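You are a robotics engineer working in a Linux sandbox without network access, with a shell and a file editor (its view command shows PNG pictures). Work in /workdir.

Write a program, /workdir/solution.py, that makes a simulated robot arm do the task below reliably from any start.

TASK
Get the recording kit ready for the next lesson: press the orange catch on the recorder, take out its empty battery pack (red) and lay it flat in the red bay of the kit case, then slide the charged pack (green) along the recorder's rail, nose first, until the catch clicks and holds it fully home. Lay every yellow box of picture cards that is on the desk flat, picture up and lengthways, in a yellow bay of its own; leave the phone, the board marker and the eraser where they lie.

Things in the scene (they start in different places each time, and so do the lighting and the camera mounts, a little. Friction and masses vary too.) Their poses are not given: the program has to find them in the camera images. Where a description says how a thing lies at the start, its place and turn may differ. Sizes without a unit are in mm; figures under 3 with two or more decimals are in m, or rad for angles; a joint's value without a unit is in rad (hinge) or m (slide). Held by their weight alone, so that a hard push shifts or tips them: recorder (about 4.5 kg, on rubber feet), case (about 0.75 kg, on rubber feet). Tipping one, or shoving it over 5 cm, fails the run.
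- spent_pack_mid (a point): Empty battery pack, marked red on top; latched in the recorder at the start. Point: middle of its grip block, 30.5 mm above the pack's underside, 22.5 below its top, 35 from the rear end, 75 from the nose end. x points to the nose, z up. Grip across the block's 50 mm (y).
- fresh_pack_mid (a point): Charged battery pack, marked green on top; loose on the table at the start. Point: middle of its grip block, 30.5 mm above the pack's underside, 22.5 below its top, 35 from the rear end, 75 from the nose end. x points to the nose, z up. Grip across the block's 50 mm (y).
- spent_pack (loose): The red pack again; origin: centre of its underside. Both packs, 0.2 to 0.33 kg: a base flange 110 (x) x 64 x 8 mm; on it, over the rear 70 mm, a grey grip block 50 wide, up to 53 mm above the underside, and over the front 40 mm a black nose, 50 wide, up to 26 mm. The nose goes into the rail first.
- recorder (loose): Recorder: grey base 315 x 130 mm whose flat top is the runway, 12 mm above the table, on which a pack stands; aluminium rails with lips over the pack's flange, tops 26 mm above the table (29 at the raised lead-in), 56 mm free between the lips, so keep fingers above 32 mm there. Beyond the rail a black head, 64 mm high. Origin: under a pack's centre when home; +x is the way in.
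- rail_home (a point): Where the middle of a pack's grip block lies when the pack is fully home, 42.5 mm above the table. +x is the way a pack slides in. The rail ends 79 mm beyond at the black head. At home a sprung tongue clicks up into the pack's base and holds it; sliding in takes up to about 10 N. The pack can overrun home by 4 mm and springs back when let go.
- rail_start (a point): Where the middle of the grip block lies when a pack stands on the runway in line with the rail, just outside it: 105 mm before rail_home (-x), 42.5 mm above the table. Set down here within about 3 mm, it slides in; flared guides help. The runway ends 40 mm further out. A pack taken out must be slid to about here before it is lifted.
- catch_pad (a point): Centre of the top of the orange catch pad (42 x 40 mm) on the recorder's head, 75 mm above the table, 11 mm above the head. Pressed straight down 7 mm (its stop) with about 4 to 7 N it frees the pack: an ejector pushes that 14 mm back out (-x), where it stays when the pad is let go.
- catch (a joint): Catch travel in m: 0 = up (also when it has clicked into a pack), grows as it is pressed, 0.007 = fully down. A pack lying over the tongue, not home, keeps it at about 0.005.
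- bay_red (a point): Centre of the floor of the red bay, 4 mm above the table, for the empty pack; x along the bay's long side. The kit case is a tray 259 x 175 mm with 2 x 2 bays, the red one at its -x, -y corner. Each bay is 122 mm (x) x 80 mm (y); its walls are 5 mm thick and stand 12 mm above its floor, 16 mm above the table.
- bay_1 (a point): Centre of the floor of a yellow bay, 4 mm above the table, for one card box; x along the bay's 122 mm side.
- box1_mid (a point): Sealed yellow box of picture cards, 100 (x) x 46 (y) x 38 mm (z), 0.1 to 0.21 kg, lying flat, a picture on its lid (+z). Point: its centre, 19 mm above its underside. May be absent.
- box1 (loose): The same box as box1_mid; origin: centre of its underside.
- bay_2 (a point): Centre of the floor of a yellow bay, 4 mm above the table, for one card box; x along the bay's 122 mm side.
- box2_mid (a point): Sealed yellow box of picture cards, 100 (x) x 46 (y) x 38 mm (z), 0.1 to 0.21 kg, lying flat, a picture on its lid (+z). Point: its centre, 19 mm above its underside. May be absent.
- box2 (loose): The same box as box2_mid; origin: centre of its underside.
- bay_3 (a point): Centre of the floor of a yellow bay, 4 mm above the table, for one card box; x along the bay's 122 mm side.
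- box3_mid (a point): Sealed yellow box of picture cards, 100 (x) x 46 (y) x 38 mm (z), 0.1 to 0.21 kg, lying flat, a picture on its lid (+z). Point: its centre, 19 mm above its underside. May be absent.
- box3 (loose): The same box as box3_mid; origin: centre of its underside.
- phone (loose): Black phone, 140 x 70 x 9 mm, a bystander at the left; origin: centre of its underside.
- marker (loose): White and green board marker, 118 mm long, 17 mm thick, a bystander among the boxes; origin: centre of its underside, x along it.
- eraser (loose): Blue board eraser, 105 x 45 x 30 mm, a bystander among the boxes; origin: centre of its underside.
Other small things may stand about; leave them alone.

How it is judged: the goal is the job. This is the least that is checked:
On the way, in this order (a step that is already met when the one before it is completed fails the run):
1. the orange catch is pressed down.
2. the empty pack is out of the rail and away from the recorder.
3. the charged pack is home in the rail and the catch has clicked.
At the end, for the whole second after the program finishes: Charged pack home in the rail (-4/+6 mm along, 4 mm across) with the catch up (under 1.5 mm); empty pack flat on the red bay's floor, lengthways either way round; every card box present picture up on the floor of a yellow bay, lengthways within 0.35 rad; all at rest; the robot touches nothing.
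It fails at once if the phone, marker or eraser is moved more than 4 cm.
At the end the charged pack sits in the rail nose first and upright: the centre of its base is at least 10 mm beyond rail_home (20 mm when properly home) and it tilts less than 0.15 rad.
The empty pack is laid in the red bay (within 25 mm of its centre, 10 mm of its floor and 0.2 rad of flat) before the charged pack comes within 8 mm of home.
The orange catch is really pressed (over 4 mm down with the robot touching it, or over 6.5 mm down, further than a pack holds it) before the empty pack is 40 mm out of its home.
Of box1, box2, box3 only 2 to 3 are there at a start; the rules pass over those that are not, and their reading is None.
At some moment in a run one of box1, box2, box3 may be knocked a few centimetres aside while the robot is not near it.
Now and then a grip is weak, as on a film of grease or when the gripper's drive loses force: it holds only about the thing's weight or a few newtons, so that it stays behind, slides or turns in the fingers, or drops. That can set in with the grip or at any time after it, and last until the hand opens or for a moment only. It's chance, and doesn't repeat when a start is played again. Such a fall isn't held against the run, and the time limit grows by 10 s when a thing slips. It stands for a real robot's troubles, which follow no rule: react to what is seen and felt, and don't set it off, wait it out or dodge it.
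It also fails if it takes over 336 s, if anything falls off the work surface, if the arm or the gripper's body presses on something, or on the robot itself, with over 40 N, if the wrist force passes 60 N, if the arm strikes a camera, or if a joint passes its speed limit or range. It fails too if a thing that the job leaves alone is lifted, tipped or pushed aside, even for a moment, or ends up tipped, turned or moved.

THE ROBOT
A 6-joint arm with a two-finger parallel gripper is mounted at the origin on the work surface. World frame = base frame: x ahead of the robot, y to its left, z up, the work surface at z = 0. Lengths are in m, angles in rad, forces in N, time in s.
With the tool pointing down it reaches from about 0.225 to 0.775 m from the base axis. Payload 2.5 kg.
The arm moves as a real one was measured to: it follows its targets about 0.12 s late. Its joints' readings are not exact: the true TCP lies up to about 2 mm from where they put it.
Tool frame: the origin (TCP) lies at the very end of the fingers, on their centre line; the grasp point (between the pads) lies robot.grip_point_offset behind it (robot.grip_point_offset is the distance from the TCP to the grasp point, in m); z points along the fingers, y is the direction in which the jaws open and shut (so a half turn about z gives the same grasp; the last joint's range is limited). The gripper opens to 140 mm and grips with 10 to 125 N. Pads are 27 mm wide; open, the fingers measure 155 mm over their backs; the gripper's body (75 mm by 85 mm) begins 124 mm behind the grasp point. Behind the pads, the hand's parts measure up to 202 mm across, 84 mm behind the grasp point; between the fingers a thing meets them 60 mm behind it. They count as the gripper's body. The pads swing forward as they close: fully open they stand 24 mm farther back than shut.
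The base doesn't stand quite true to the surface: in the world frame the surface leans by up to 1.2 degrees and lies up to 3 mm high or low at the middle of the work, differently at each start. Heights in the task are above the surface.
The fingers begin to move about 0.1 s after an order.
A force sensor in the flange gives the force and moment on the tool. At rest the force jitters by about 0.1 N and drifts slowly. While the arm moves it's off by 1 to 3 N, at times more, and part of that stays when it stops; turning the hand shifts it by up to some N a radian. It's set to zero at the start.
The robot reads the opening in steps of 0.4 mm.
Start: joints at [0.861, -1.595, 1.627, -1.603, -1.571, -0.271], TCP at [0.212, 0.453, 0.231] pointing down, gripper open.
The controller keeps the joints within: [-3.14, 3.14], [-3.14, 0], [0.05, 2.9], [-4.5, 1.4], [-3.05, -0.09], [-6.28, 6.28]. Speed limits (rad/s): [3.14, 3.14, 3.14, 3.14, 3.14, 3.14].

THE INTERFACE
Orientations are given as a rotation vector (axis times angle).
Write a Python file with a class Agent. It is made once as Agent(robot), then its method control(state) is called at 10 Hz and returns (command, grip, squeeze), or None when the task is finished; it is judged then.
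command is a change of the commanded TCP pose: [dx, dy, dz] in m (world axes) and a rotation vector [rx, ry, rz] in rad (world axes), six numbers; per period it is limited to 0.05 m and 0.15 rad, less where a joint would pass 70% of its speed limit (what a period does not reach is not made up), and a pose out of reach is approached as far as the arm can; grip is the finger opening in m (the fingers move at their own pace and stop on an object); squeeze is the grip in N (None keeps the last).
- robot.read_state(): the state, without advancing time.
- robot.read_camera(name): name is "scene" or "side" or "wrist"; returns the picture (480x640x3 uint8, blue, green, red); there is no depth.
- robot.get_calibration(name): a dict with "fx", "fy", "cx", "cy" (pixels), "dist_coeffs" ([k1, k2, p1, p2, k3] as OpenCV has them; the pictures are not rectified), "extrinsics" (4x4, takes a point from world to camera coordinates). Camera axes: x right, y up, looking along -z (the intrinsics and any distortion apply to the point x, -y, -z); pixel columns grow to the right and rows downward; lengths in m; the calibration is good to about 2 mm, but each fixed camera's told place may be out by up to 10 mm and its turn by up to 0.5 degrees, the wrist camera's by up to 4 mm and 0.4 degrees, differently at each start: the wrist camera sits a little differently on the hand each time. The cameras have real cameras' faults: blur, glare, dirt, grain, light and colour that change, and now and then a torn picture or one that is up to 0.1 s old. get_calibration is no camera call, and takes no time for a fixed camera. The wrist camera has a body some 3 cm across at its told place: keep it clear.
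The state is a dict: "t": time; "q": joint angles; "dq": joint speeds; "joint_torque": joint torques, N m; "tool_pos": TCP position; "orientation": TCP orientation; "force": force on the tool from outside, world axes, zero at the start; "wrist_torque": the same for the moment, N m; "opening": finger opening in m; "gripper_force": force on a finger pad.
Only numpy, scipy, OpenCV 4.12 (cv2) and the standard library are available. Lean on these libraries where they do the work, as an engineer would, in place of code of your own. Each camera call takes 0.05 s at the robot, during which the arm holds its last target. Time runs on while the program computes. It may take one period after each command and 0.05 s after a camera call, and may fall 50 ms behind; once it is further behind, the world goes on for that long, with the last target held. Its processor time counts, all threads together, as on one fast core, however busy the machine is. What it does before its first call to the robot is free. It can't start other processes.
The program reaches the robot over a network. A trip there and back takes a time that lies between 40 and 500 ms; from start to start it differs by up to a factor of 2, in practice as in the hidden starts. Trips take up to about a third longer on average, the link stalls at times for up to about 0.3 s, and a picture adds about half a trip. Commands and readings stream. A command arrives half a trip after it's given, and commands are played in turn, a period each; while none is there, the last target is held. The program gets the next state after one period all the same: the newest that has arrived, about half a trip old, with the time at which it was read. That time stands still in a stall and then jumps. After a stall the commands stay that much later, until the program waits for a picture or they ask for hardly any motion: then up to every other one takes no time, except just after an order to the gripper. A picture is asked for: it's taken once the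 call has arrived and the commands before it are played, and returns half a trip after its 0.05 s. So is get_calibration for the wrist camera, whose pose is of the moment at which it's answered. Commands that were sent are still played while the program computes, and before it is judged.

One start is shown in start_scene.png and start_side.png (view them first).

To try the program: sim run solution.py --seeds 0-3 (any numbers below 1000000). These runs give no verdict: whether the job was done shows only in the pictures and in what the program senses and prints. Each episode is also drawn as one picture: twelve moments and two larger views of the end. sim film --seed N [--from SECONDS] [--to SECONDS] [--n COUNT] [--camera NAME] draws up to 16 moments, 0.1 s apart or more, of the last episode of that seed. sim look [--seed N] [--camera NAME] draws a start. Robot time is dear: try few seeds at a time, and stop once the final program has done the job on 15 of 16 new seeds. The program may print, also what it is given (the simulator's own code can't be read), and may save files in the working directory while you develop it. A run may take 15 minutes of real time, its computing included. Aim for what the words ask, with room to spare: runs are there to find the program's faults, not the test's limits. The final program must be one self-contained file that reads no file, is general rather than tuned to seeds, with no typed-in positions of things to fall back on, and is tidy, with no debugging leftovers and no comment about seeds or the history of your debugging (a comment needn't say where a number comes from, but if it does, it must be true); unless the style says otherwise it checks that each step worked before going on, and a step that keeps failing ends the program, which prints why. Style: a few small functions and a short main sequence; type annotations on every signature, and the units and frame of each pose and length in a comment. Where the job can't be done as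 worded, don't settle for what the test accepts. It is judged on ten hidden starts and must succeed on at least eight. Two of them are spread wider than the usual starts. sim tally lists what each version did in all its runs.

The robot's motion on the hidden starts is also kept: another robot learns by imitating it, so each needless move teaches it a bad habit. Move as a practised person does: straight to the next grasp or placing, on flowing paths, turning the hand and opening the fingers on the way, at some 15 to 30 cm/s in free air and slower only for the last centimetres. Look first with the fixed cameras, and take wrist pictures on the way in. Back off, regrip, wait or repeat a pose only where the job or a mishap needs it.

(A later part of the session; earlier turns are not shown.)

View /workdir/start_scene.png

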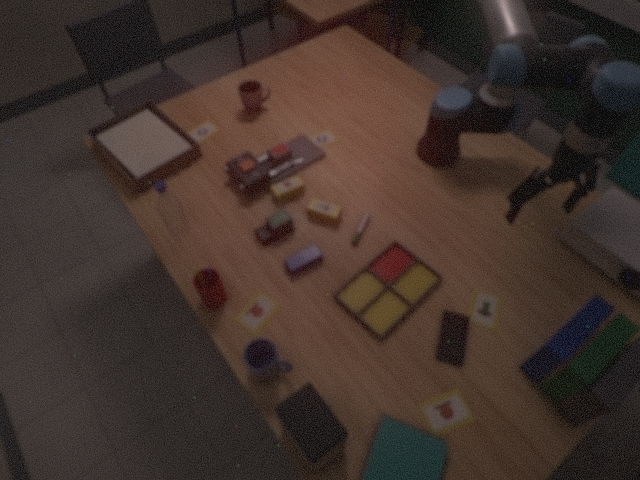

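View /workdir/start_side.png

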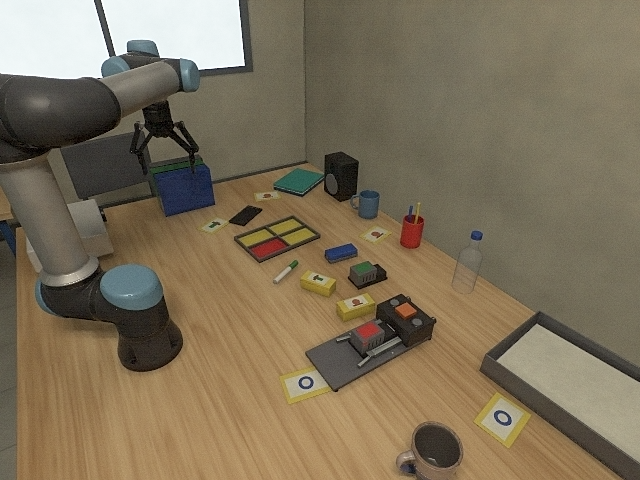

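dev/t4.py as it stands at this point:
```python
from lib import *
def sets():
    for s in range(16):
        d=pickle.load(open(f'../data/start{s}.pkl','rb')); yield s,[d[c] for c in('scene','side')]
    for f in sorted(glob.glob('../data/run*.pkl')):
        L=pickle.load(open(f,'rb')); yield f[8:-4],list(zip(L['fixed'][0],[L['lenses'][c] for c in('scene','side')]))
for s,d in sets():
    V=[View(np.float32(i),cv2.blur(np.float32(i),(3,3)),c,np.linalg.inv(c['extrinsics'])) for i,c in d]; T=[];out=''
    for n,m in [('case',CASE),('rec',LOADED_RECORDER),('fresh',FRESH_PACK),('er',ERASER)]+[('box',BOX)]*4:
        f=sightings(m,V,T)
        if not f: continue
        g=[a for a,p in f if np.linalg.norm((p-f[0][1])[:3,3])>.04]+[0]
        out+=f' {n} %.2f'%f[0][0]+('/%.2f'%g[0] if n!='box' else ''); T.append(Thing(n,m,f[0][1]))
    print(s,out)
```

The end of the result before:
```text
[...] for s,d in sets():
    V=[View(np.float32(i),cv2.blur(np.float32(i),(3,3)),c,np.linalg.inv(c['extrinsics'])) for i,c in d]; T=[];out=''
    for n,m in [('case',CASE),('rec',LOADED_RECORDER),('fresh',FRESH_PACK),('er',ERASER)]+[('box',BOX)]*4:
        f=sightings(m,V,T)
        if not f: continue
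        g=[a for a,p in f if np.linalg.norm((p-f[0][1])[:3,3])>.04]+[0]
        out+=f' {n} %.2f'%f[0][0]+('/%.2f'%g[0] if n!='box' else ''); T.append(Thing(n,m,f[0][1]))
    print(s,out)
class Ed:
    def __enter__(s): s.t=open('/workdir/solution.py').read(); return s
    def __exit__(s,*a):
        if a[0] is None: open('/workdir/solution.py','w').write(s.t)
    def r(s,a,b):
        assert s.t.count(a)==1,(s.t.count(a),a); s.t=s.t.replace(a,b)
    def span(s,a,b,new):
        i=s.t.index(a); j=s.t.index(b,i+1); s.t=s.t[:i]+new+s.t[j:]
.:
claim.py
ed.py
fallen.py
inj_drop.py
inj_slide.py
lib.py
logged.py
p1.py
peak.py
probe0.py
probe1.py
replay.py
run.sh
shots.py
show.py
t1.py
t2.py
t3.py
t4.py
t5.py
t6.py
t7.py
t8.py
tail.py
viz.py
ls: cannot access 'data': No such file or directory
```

```bash
cd /workdir/dev && time python3 t4.py; cat lib.py
```

```text
0  case 0.91/0.00 rec 0.73/0.25 fresh 0.82/0.44 er 0.80/0.36 box 0.74 box 0.74 box 0.33 box 0.27
1  case 0.88/0.00 rec 0.79/0.61 fresh 0.74/0.32 er 0.76/0.46 box 0.59 box 0.58 box 0.54 box 0.33
2  case 0.85/0.00 rec 0.64/0.53 fresh 0.65/0.23 er 0.76/0.35 box 0.72 box 0.70 box 0.66 box 0.26
3  case 0.83/0.30 rec 0.63/0.51 fresh 0.60/0.23 er 0.73/0.49 box 0.64 box 0.59 box 0.58 box 0.32
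4  case 0.86/0.00 rec 0.68/0.31 fresh 0.78/0.28 er 0.75/0.23 box 0.71 box 0.69 box 0.41 box 0.24
5  case 0.78/0.33 rec 0.72/0.40 fresh 0.76/0.00 er 0.62/0.27 box 0.71 box 0.68 box 0.35 box 0.44
6  case 0.88/0.00 rec 0.65/0.23 fresh 0.76/0.30 er 0.70/0.22 box 0.73 box 0.72 box 0.68 box 0.31
7  case 0.82/0.26 rec 0.58/0.57 fresh 0.72/0.31 er 0.74/0.31 box 0.73 box 0.68 box 0.66 box 0.32
8  case 0.90/0.18 rec 0.74/0.30 fresh 0.79/0.28 er 0.75/0.47 box 0.62 box 0.61 box 0.26 box 0.24
9  case 0.87/0.00 rec 0.78/0.53 fresh 0.79/0.34 er 0.73/0.30 box 0.71 box 0.61 box 0.27 box 0.25
10  case 0.92/0.00 rec 0.70/0.35 fresh 0.85/0.00 er 0.75/0.28 box 0.69 box 0.65 box 0.27 box 0.43
11  case 0.85/0.25 rec 0.56/0.32 fresh 0.77/0.26 er 0.67/0.63 box 0.70 box 0.68 box 0.65 box 0.28
12  case 0.87/0.00 rec 0.69/0.59 fresh 0.72/0.36 er 0.77/0.56 box 0.65 box 0.61 box 0.57 box 0.25
13  case 0.84/0.00 rec 0.79/0.56 fresh 0.81/0.00 er 0.83/0.44 box 0.76 box 0.72 box 0.26 box 0.17
14  case 0.86/0.00 rec 0.80/0.56 fresh 0.81/0.32 er 0.82/0.44 box 0.70 box 0.64 box 0.39 box 0.26
15  case 0.84/0.23 rec 0.75/0.55 fresh 0.73/0.24 er 0.75/0.00 box 0.67 box 0.61 box 0.57 box 0.29
run0  case 0.91/0.00 rec 0.73/0.24 fresh 0.81/0.46 er 0.80/0.36 box 0.74 box 0.74 box 0.32 box 0.26
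run1  case 0.88/0.00 rec 0.79/0.61 fresh 0.75/0.33 er 0.75/0.44 box 0.58 box 0.58 box 0.54 box 0.32
run10  case 0.92/0.00 rec 0.70/0.34 fresh 0.84/0.20 er 0.75/0.28 box 0.69 box 0.65 box 0.42 box 0.27
run11  case 0.86/0.25 rec 0.59/0.32 fresh 0.76/0.23 er 0.66/0.63 box 0.68 box 0.65 box 0.62 box 0.27
run12  case 0.87/0.00 rec 0.69/0.60 fresh 0.72/0.36 er 0.76/0.56 box 0.66 box 0.61 box 0.56 box 0.27
run13  case 0.84/0.00 rec 0.79/0.56 fresh 0.81/0.00 er 0.83/0.44 box 0.76 box 0.72 box 0.27 box 0.17
run14  case 0.86/0.00 rec 0.81/0.56 fresh 0.81/0.32 er 0.81/0.44 box 0.69 box 0.63 box 0.27 box 0.22
run15  case 0.84/0.23 rec 0.75/0.55 fresh 0.74/0.26 er 0.74/0.50 box 0.67 box 0.61 box 0.57 box 0.24
run2  case 0.85/0.00 rec 0.65/0.52 fresh 0.65/0.23 er 0.76/0.35 box 0.72 box 0.70 box 0.66 box 0.25
run3  case 0.83/0.30 rec 0.64/0.51 fresh 0.61/0.24 er 0.73/0.50 box 0.64 box 0.58 box 0.55 box 0.32
run4  case 0.86/0.00 rec 0.68/0.32 fresh 0.78/0.28 er 0.75/0.25 box 0.71 box 0.67 box 0.41 box 0.25
run5  case 0.79/0.34 rec 0.72/0.51 fresh 0.77/0.00 er 0.63/0.27 box 0.71 box 0.67 box 0.30 box 0.33
run6  case 0.87/0.00 rec 0.65/0.23 fresh 0.76/0.31 er 0.70/0.21 box 0.72 box 0.72 box 0.69 box 0.28
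run7  case 0.81/0.26 rec 0.57/0.56 fresh 0.70/0.30 er 0.73/0.30 box 0.73 box 0.67 box 0.66 box 0.27
run8  case 0.90/0.18 rec 0.74/0.30 fresh 0.79/0.28 er 0.75/0.47 box 0.62 box 0.61 box 0.35 box 0.26
run9  case 0.87/0.00 rec 0.78/0.54 fresh 0.79/0.34 er 0.73/0.29 box 0.71 box 0.62 box 0.28 box 0.23
import os; os.environ['OPENBLAS_NUM_THREADS']='1'
import sys,pickle,numpy as np,cv2,viz,time,glob
sys.path.insert(0,'..'); sys.dont_write_bytecode=True; import solution as S
from solution import *
np.set_printoptions(precision=1,suppress=True,linewidth=200)
def load(s):
    L=pickle.load(open(f'/workdir/data/run{s}.pkl','rb'))
    class R:
        def get_calibration(s,n): return L['lenses'][n]
    E=Eyes(R(),L['shots'][0][1]); E.mount=L['mount']; return L,E
def th(x): return Thing(x[0],getattr(S,x[1]),x[2].copy())
def zoom(E,sh,t,o,Z=3,W=640):
    v=E.wrist_view(sh); P,N,C=visible_edges(t,v,o)[:3]; px=project(v.lens,apply(relative(v.camera,t.pose),P)); off=edge_offsets(v.image,px,N,C,4)[0]; off[off>99]=np.nan
    c=(px.min(0)+px.max(0))/2; M=np.array([[Z,0,W/2-Z*c[0]],[0,Z,320-Z*c[1]]]); im=cv2.warpAffine(sh.image,M,(W,640),flags=cv2.INTER_CUBIC)
    for u,n,f in zip(px,N,off):
        a=tuple(np.round(M@[*u,1]).astype(int)); cv2.circle(im,a,1,(255,0,255),-1)
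        if np.isfinite(f): cv2.line(im,a,tuple(np.round(M@[*(u+n*f),1]).astype(int)),(255,255,0))
    return im

real	0m17.358s
user	0m16.963s
sys	0m0.229s
```

```bash
cd /workdir/dev && cat > t9.py <<'E'
from lib import *
ims=[]
for s in range(16):
    d=pickle.load(open(f'../data/start{s}.pkl','rb')); d=[d[c] for c in('scene','side')]
    V=[View(np.float32(i),cv2.blur(np.float32(i),(3,3)),c,np.linalg.inv(c['extrinsics'])) for i,c in d]
    T=[Thing('c',CASE,sightings(CASE,V,[])[0][1])]
    f=sightings(LOADED_RECORDER,V,T)
    out=[]
    for a,p in f[:3]:
        per=[match(LOADED_RECORDER,[p],0.012,[v],T)[0] for v in V]
        out.append('%.2f(%.2f %.2f) d%.0f y%.2f'%(a,*per,1e3*np.linalg.norm((p-f[0][1])[:3,3]),heading(relative(f[0][1],p))))
    print(s,' | '.join(out))
    if s in(7,11,12):
        row=[]
        for v in V:
            c=project(v.lens,apply(relative(v.camera,f[0][1]),np.zeros(3))); Z=2.5
            M=np.array([[Z,0,300-Z*c[0]],[0,Z,170-Z*c[1]]]); row.append(cv2.warpAffine(np.uint8(v.image),M,(600,340),flags=cv2.INTER_CUBIC))
        ims.append(np.hstack(row))
cv2.imwrite('/tmp/a.png',np.vstack(ims))
E
python3 t9.py
```

View /tmp/a.png

```text
0 0.73(0.83 0.69) d0 y-0.00 | 0.25(0.19 0.32) d89 y-2.87 | 0.21(0.16 0.29) d395 y1.12
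1 0.79(0.81 0.80) d0 y0.00 | 0.61(0.58 0.64) d476 y-0.03 | 0.44(0.43 0.47) d82 y3.14
2 0.64(0.83 0.51) d0 y-0.00 | 0.53(0.52 0.56) d706 y-0.15 | 0.27(0.37 0.22) d90 y3.05
3 0.63(0.75 0.55) d0 y-0.00 | 0.51(0.51 0.51) d399 y-0.45 | 0.27(0.35 0.20) d89 y2.81
4 0.68(0.73 0.69) d0 y0.00 | 0.31(0.28 0.38) d91 y-3.14 | 0.23(0.14 0.35) d541 y0.82
5 0.72(0.77 0.67) d0 y0.00 | 0.40(0.46 0.36) d90 y3.08 | 0.23(0.18 0.32) d421 y0.97
6 0.65(0.78 0.65) d0 y0.00 | 0.65(0.79 0.63) d5 y0.00 | 0.23(0.29 0.30) d91 y3.02
7 0.58(0.76 0.41) d0 y-0.00 | 0.57(0.55 0.64) d523 y-2.63 | 0.29(0.41 0.18) d82 y-3.08
8 0.74(0.66 0.82) d0 y-0.00 | 0.30(0.23 0.39) d88 y3.08 | 0.22(0.18 0.28) d420 y0.55
9 0.78(0.79 0.78) d0 y-0.00 | 0.53(0.43 0.63) d508 y-0.63 | 0.40(0.38 0.41) d90 y-3.08
10 0.70(0.86 0.69) d0 y-0.00 | 0.35(0.41 0.42) d88 y3.11 | 0.19(0.17 0.27) d534 y-2.78
11 0.56(0.62 0.58) d0 y0.00 | 0.32(0.23 0.46) d794 y-1.87 | 0.27(0.23 0.33) d327 y0.88
12 0.69(0.71 0.85) d0 y-0.00 | 0.59(0.55 0.69) d609 y3.11 | 0.39(0.42 0.42) d83 y3.11
13 0.79(0.80 0.79) d0 y0.00 | 0.56(0.60 0.54) d639 y0.06 | 0.39(0.35 0.43) d89 y-3.02
14 0.80(0.81 0.83) d0 y0.00 | 0.56(0.48 0.65) d477 y2.45 | 0.42(0.41 0.44) d90 y3.14
15 0.75(0.80 0.70) d0 y-0.00 | 0.55(0.48 0.65) d772 y-0.18 | 0.44(0.47 0.41) d84 y-3.14
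```

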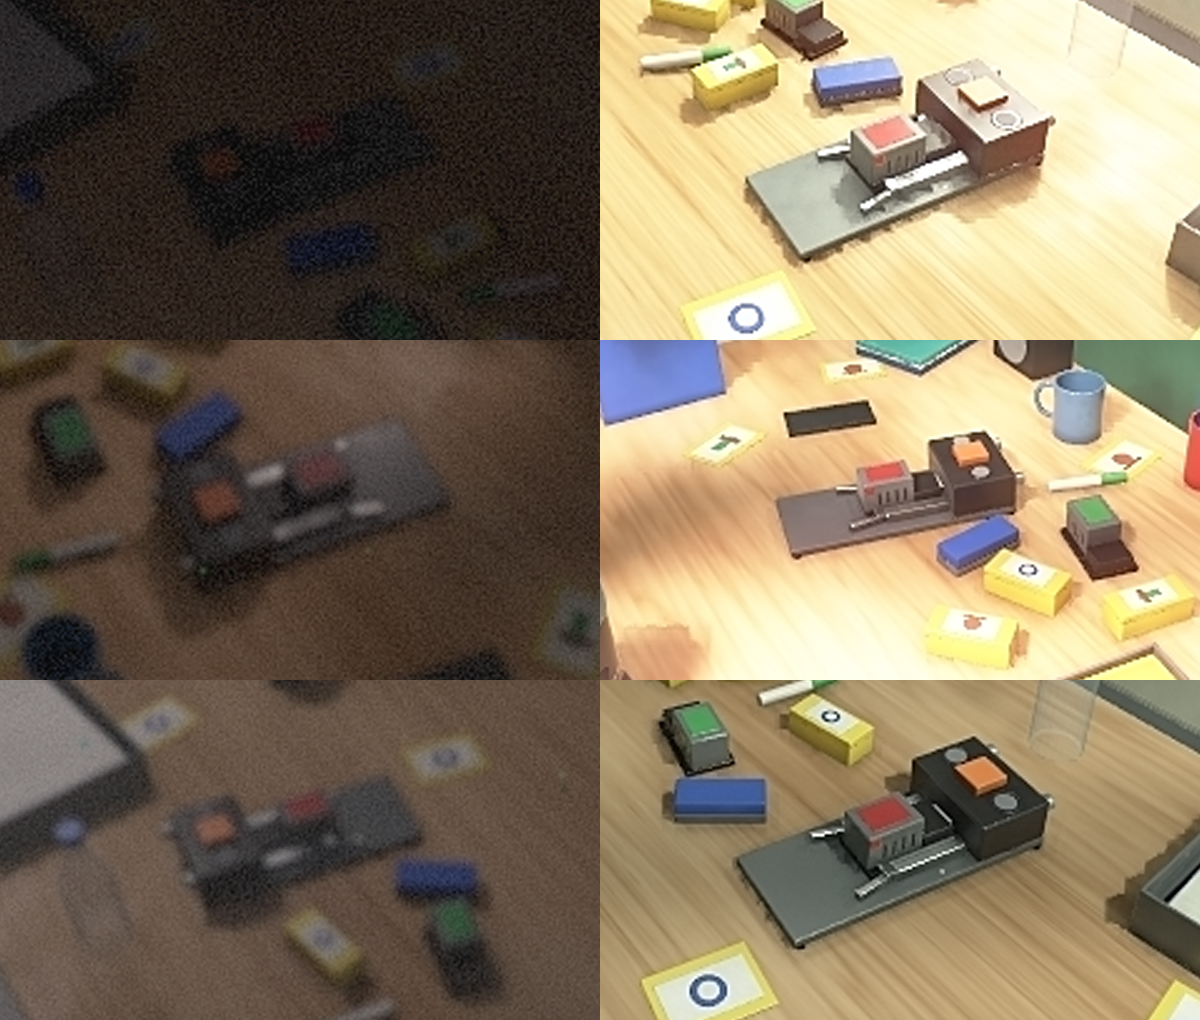

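```bash
cd /workdir/dev && cat > t9.py <<'E'
from lib import *
def markresp(model,pose,V):
    hue = (features(model.colours[-1]) - features(np.float32(WOOD)))[1:]
    out=[]
    for v in V:
        base=np.median(rectify(v,level_grid(apply(pose,model.mark),15,0.015))[0][...,1:]@hue)
        out.append((np.mean(rectify(v,level_grid(apply(pose,model.mark),3,0.004))[0][...,1:]@hue)-base)/(hue@hue))
    return np.mean(out)
for s in range(16):
    d=pickle.load(open(f'../data/start{s}.pkl','rb')); d=[d[c] for c in('scene','side')]
    V=[View(np.float32(i),cv2.blur(np.float32(i),(3,3)),c,np.linalg.inv(c['extrinsics'])) for i,c in d]
    T=[];o=''
    for m in (CASE,LOADED_RECORDER,FRESH_PACK):
        f=sightings(m,V,T); T.append(Thing('',m,f[0][1]))
        o+=' || '+' '.join('%.2f[%.2f]'%(a,markresp(m,p,V)) for a,p in f[:3])
        if m is LOADED_RECORDER: o+=str(f[1][1][:2,3].round(2))
    print(s,o)
E
python3 t9.py
```

```text
0  || 0.91[0.68] || 0.73[0.38] 0.25[0.11] 0.21[0.43][0.6 0.2] || 0.82[0.46] 0.44[0.14] 0.27[0.14]
1  || 0.88[0.77] || 0.79[0.64] 0.61[0.19] 0.44[0.28][0.3 0.2] || 0.74[0.41] 0.32[0.12] 0.30[0.17]
2  || 0.85[0.69] || 0.64[0.34] 0.53[0.15] 0.27[0.13][ 0.5 -0.4] || 0.65[0.26] 0.23[0.09] 0.15[0.07]
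3  || 0.83[0.56] 0.30[0.14] 0.29[0.16] || 0.63[0.36] 0.51[0.21] 0.27[0.20][0.5 0.1] || 0.60[0.27] 0.23[0.11] 0.21[0.09]
4  || 0.86[0.72] || 0.68[0.28] 0.31[0.27] 0.23[0.47][0.6 0.3] || 0.78[0.48] 0.28[0.11] 0.19[0.21]
5  || 0.78[0.58] 0.33[0.30] 0.32[0.20] || 0.72[0.45] 0.40[0.27] 0.23[0.43][ 0.6 -0.3] || 0.76[0.38]
6  || 0.88[0.70] || 0.65[0.25] 0.65[0.24] 0.23[0.12][0.5 0.4] || 0.76[0.46] 0.30[0.17] 0.30[0.18]
7  || 0.82[0.57] 0.26[0.18] || 0.58[0.33] 0.57[0.20] 0.29[0.18][0.4 0.3] || 0.72[0.34] 0.31[0.15] 0.27[0.15]
8  || 0.90[0.58] 0.18[0.03] || 0.74[0.47] 0.30[0.17] 0.22[0.44][0.6 0.2] || 0.79[0.40] 0.28[0.15] 0.20[0.08]
9  || 0.87[0.50] || 0.78[0.42] 0.53[0.18] 0.40[0.20][0.3 0.2] || 0.79[0.48] 0.34[0.18]
10  || 0.92[0.61] || 0.70[0.29] 0.35[0.14] 0.19[0.51][0.6 0.4] || 0.85[0.42]
11  || 0.85[0.67] 0.25[0.06] 0.24[0.23] || 0.56[0.21] 0.32[0.19] 0.27[0.15][ 0.4 -0.6] || 0.77[0.43] 0.26[0.16] 0.14[0.08]
12  || 0.87[0.68] || 0.69[0.35] 0.59[0.29] 0.39[0.12][0.3 0.3] || 0.72[0.46] 0.36[0.20] 0.19[0.09]
13  || 0.84[0.59] || 0.79[0.51] 0.56[0.14] 0.39[0.22][0.4 0.2] || 0.81[0.41]
14  || 0.86[0.75] || 0.80[0.64] 0.56[0.32] 0.42[0.28][0.4 0.2] || 0.81[0.48] 0.32[0.15]
15  || 0.84[0.70] 0.23[0.29] || 0.75[0.46] 0.55[0.25] 0.44[0.27][ 0.5 -0.4] || 0.73[0.35] 0.24[0.09] 0.17[0.07]
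```

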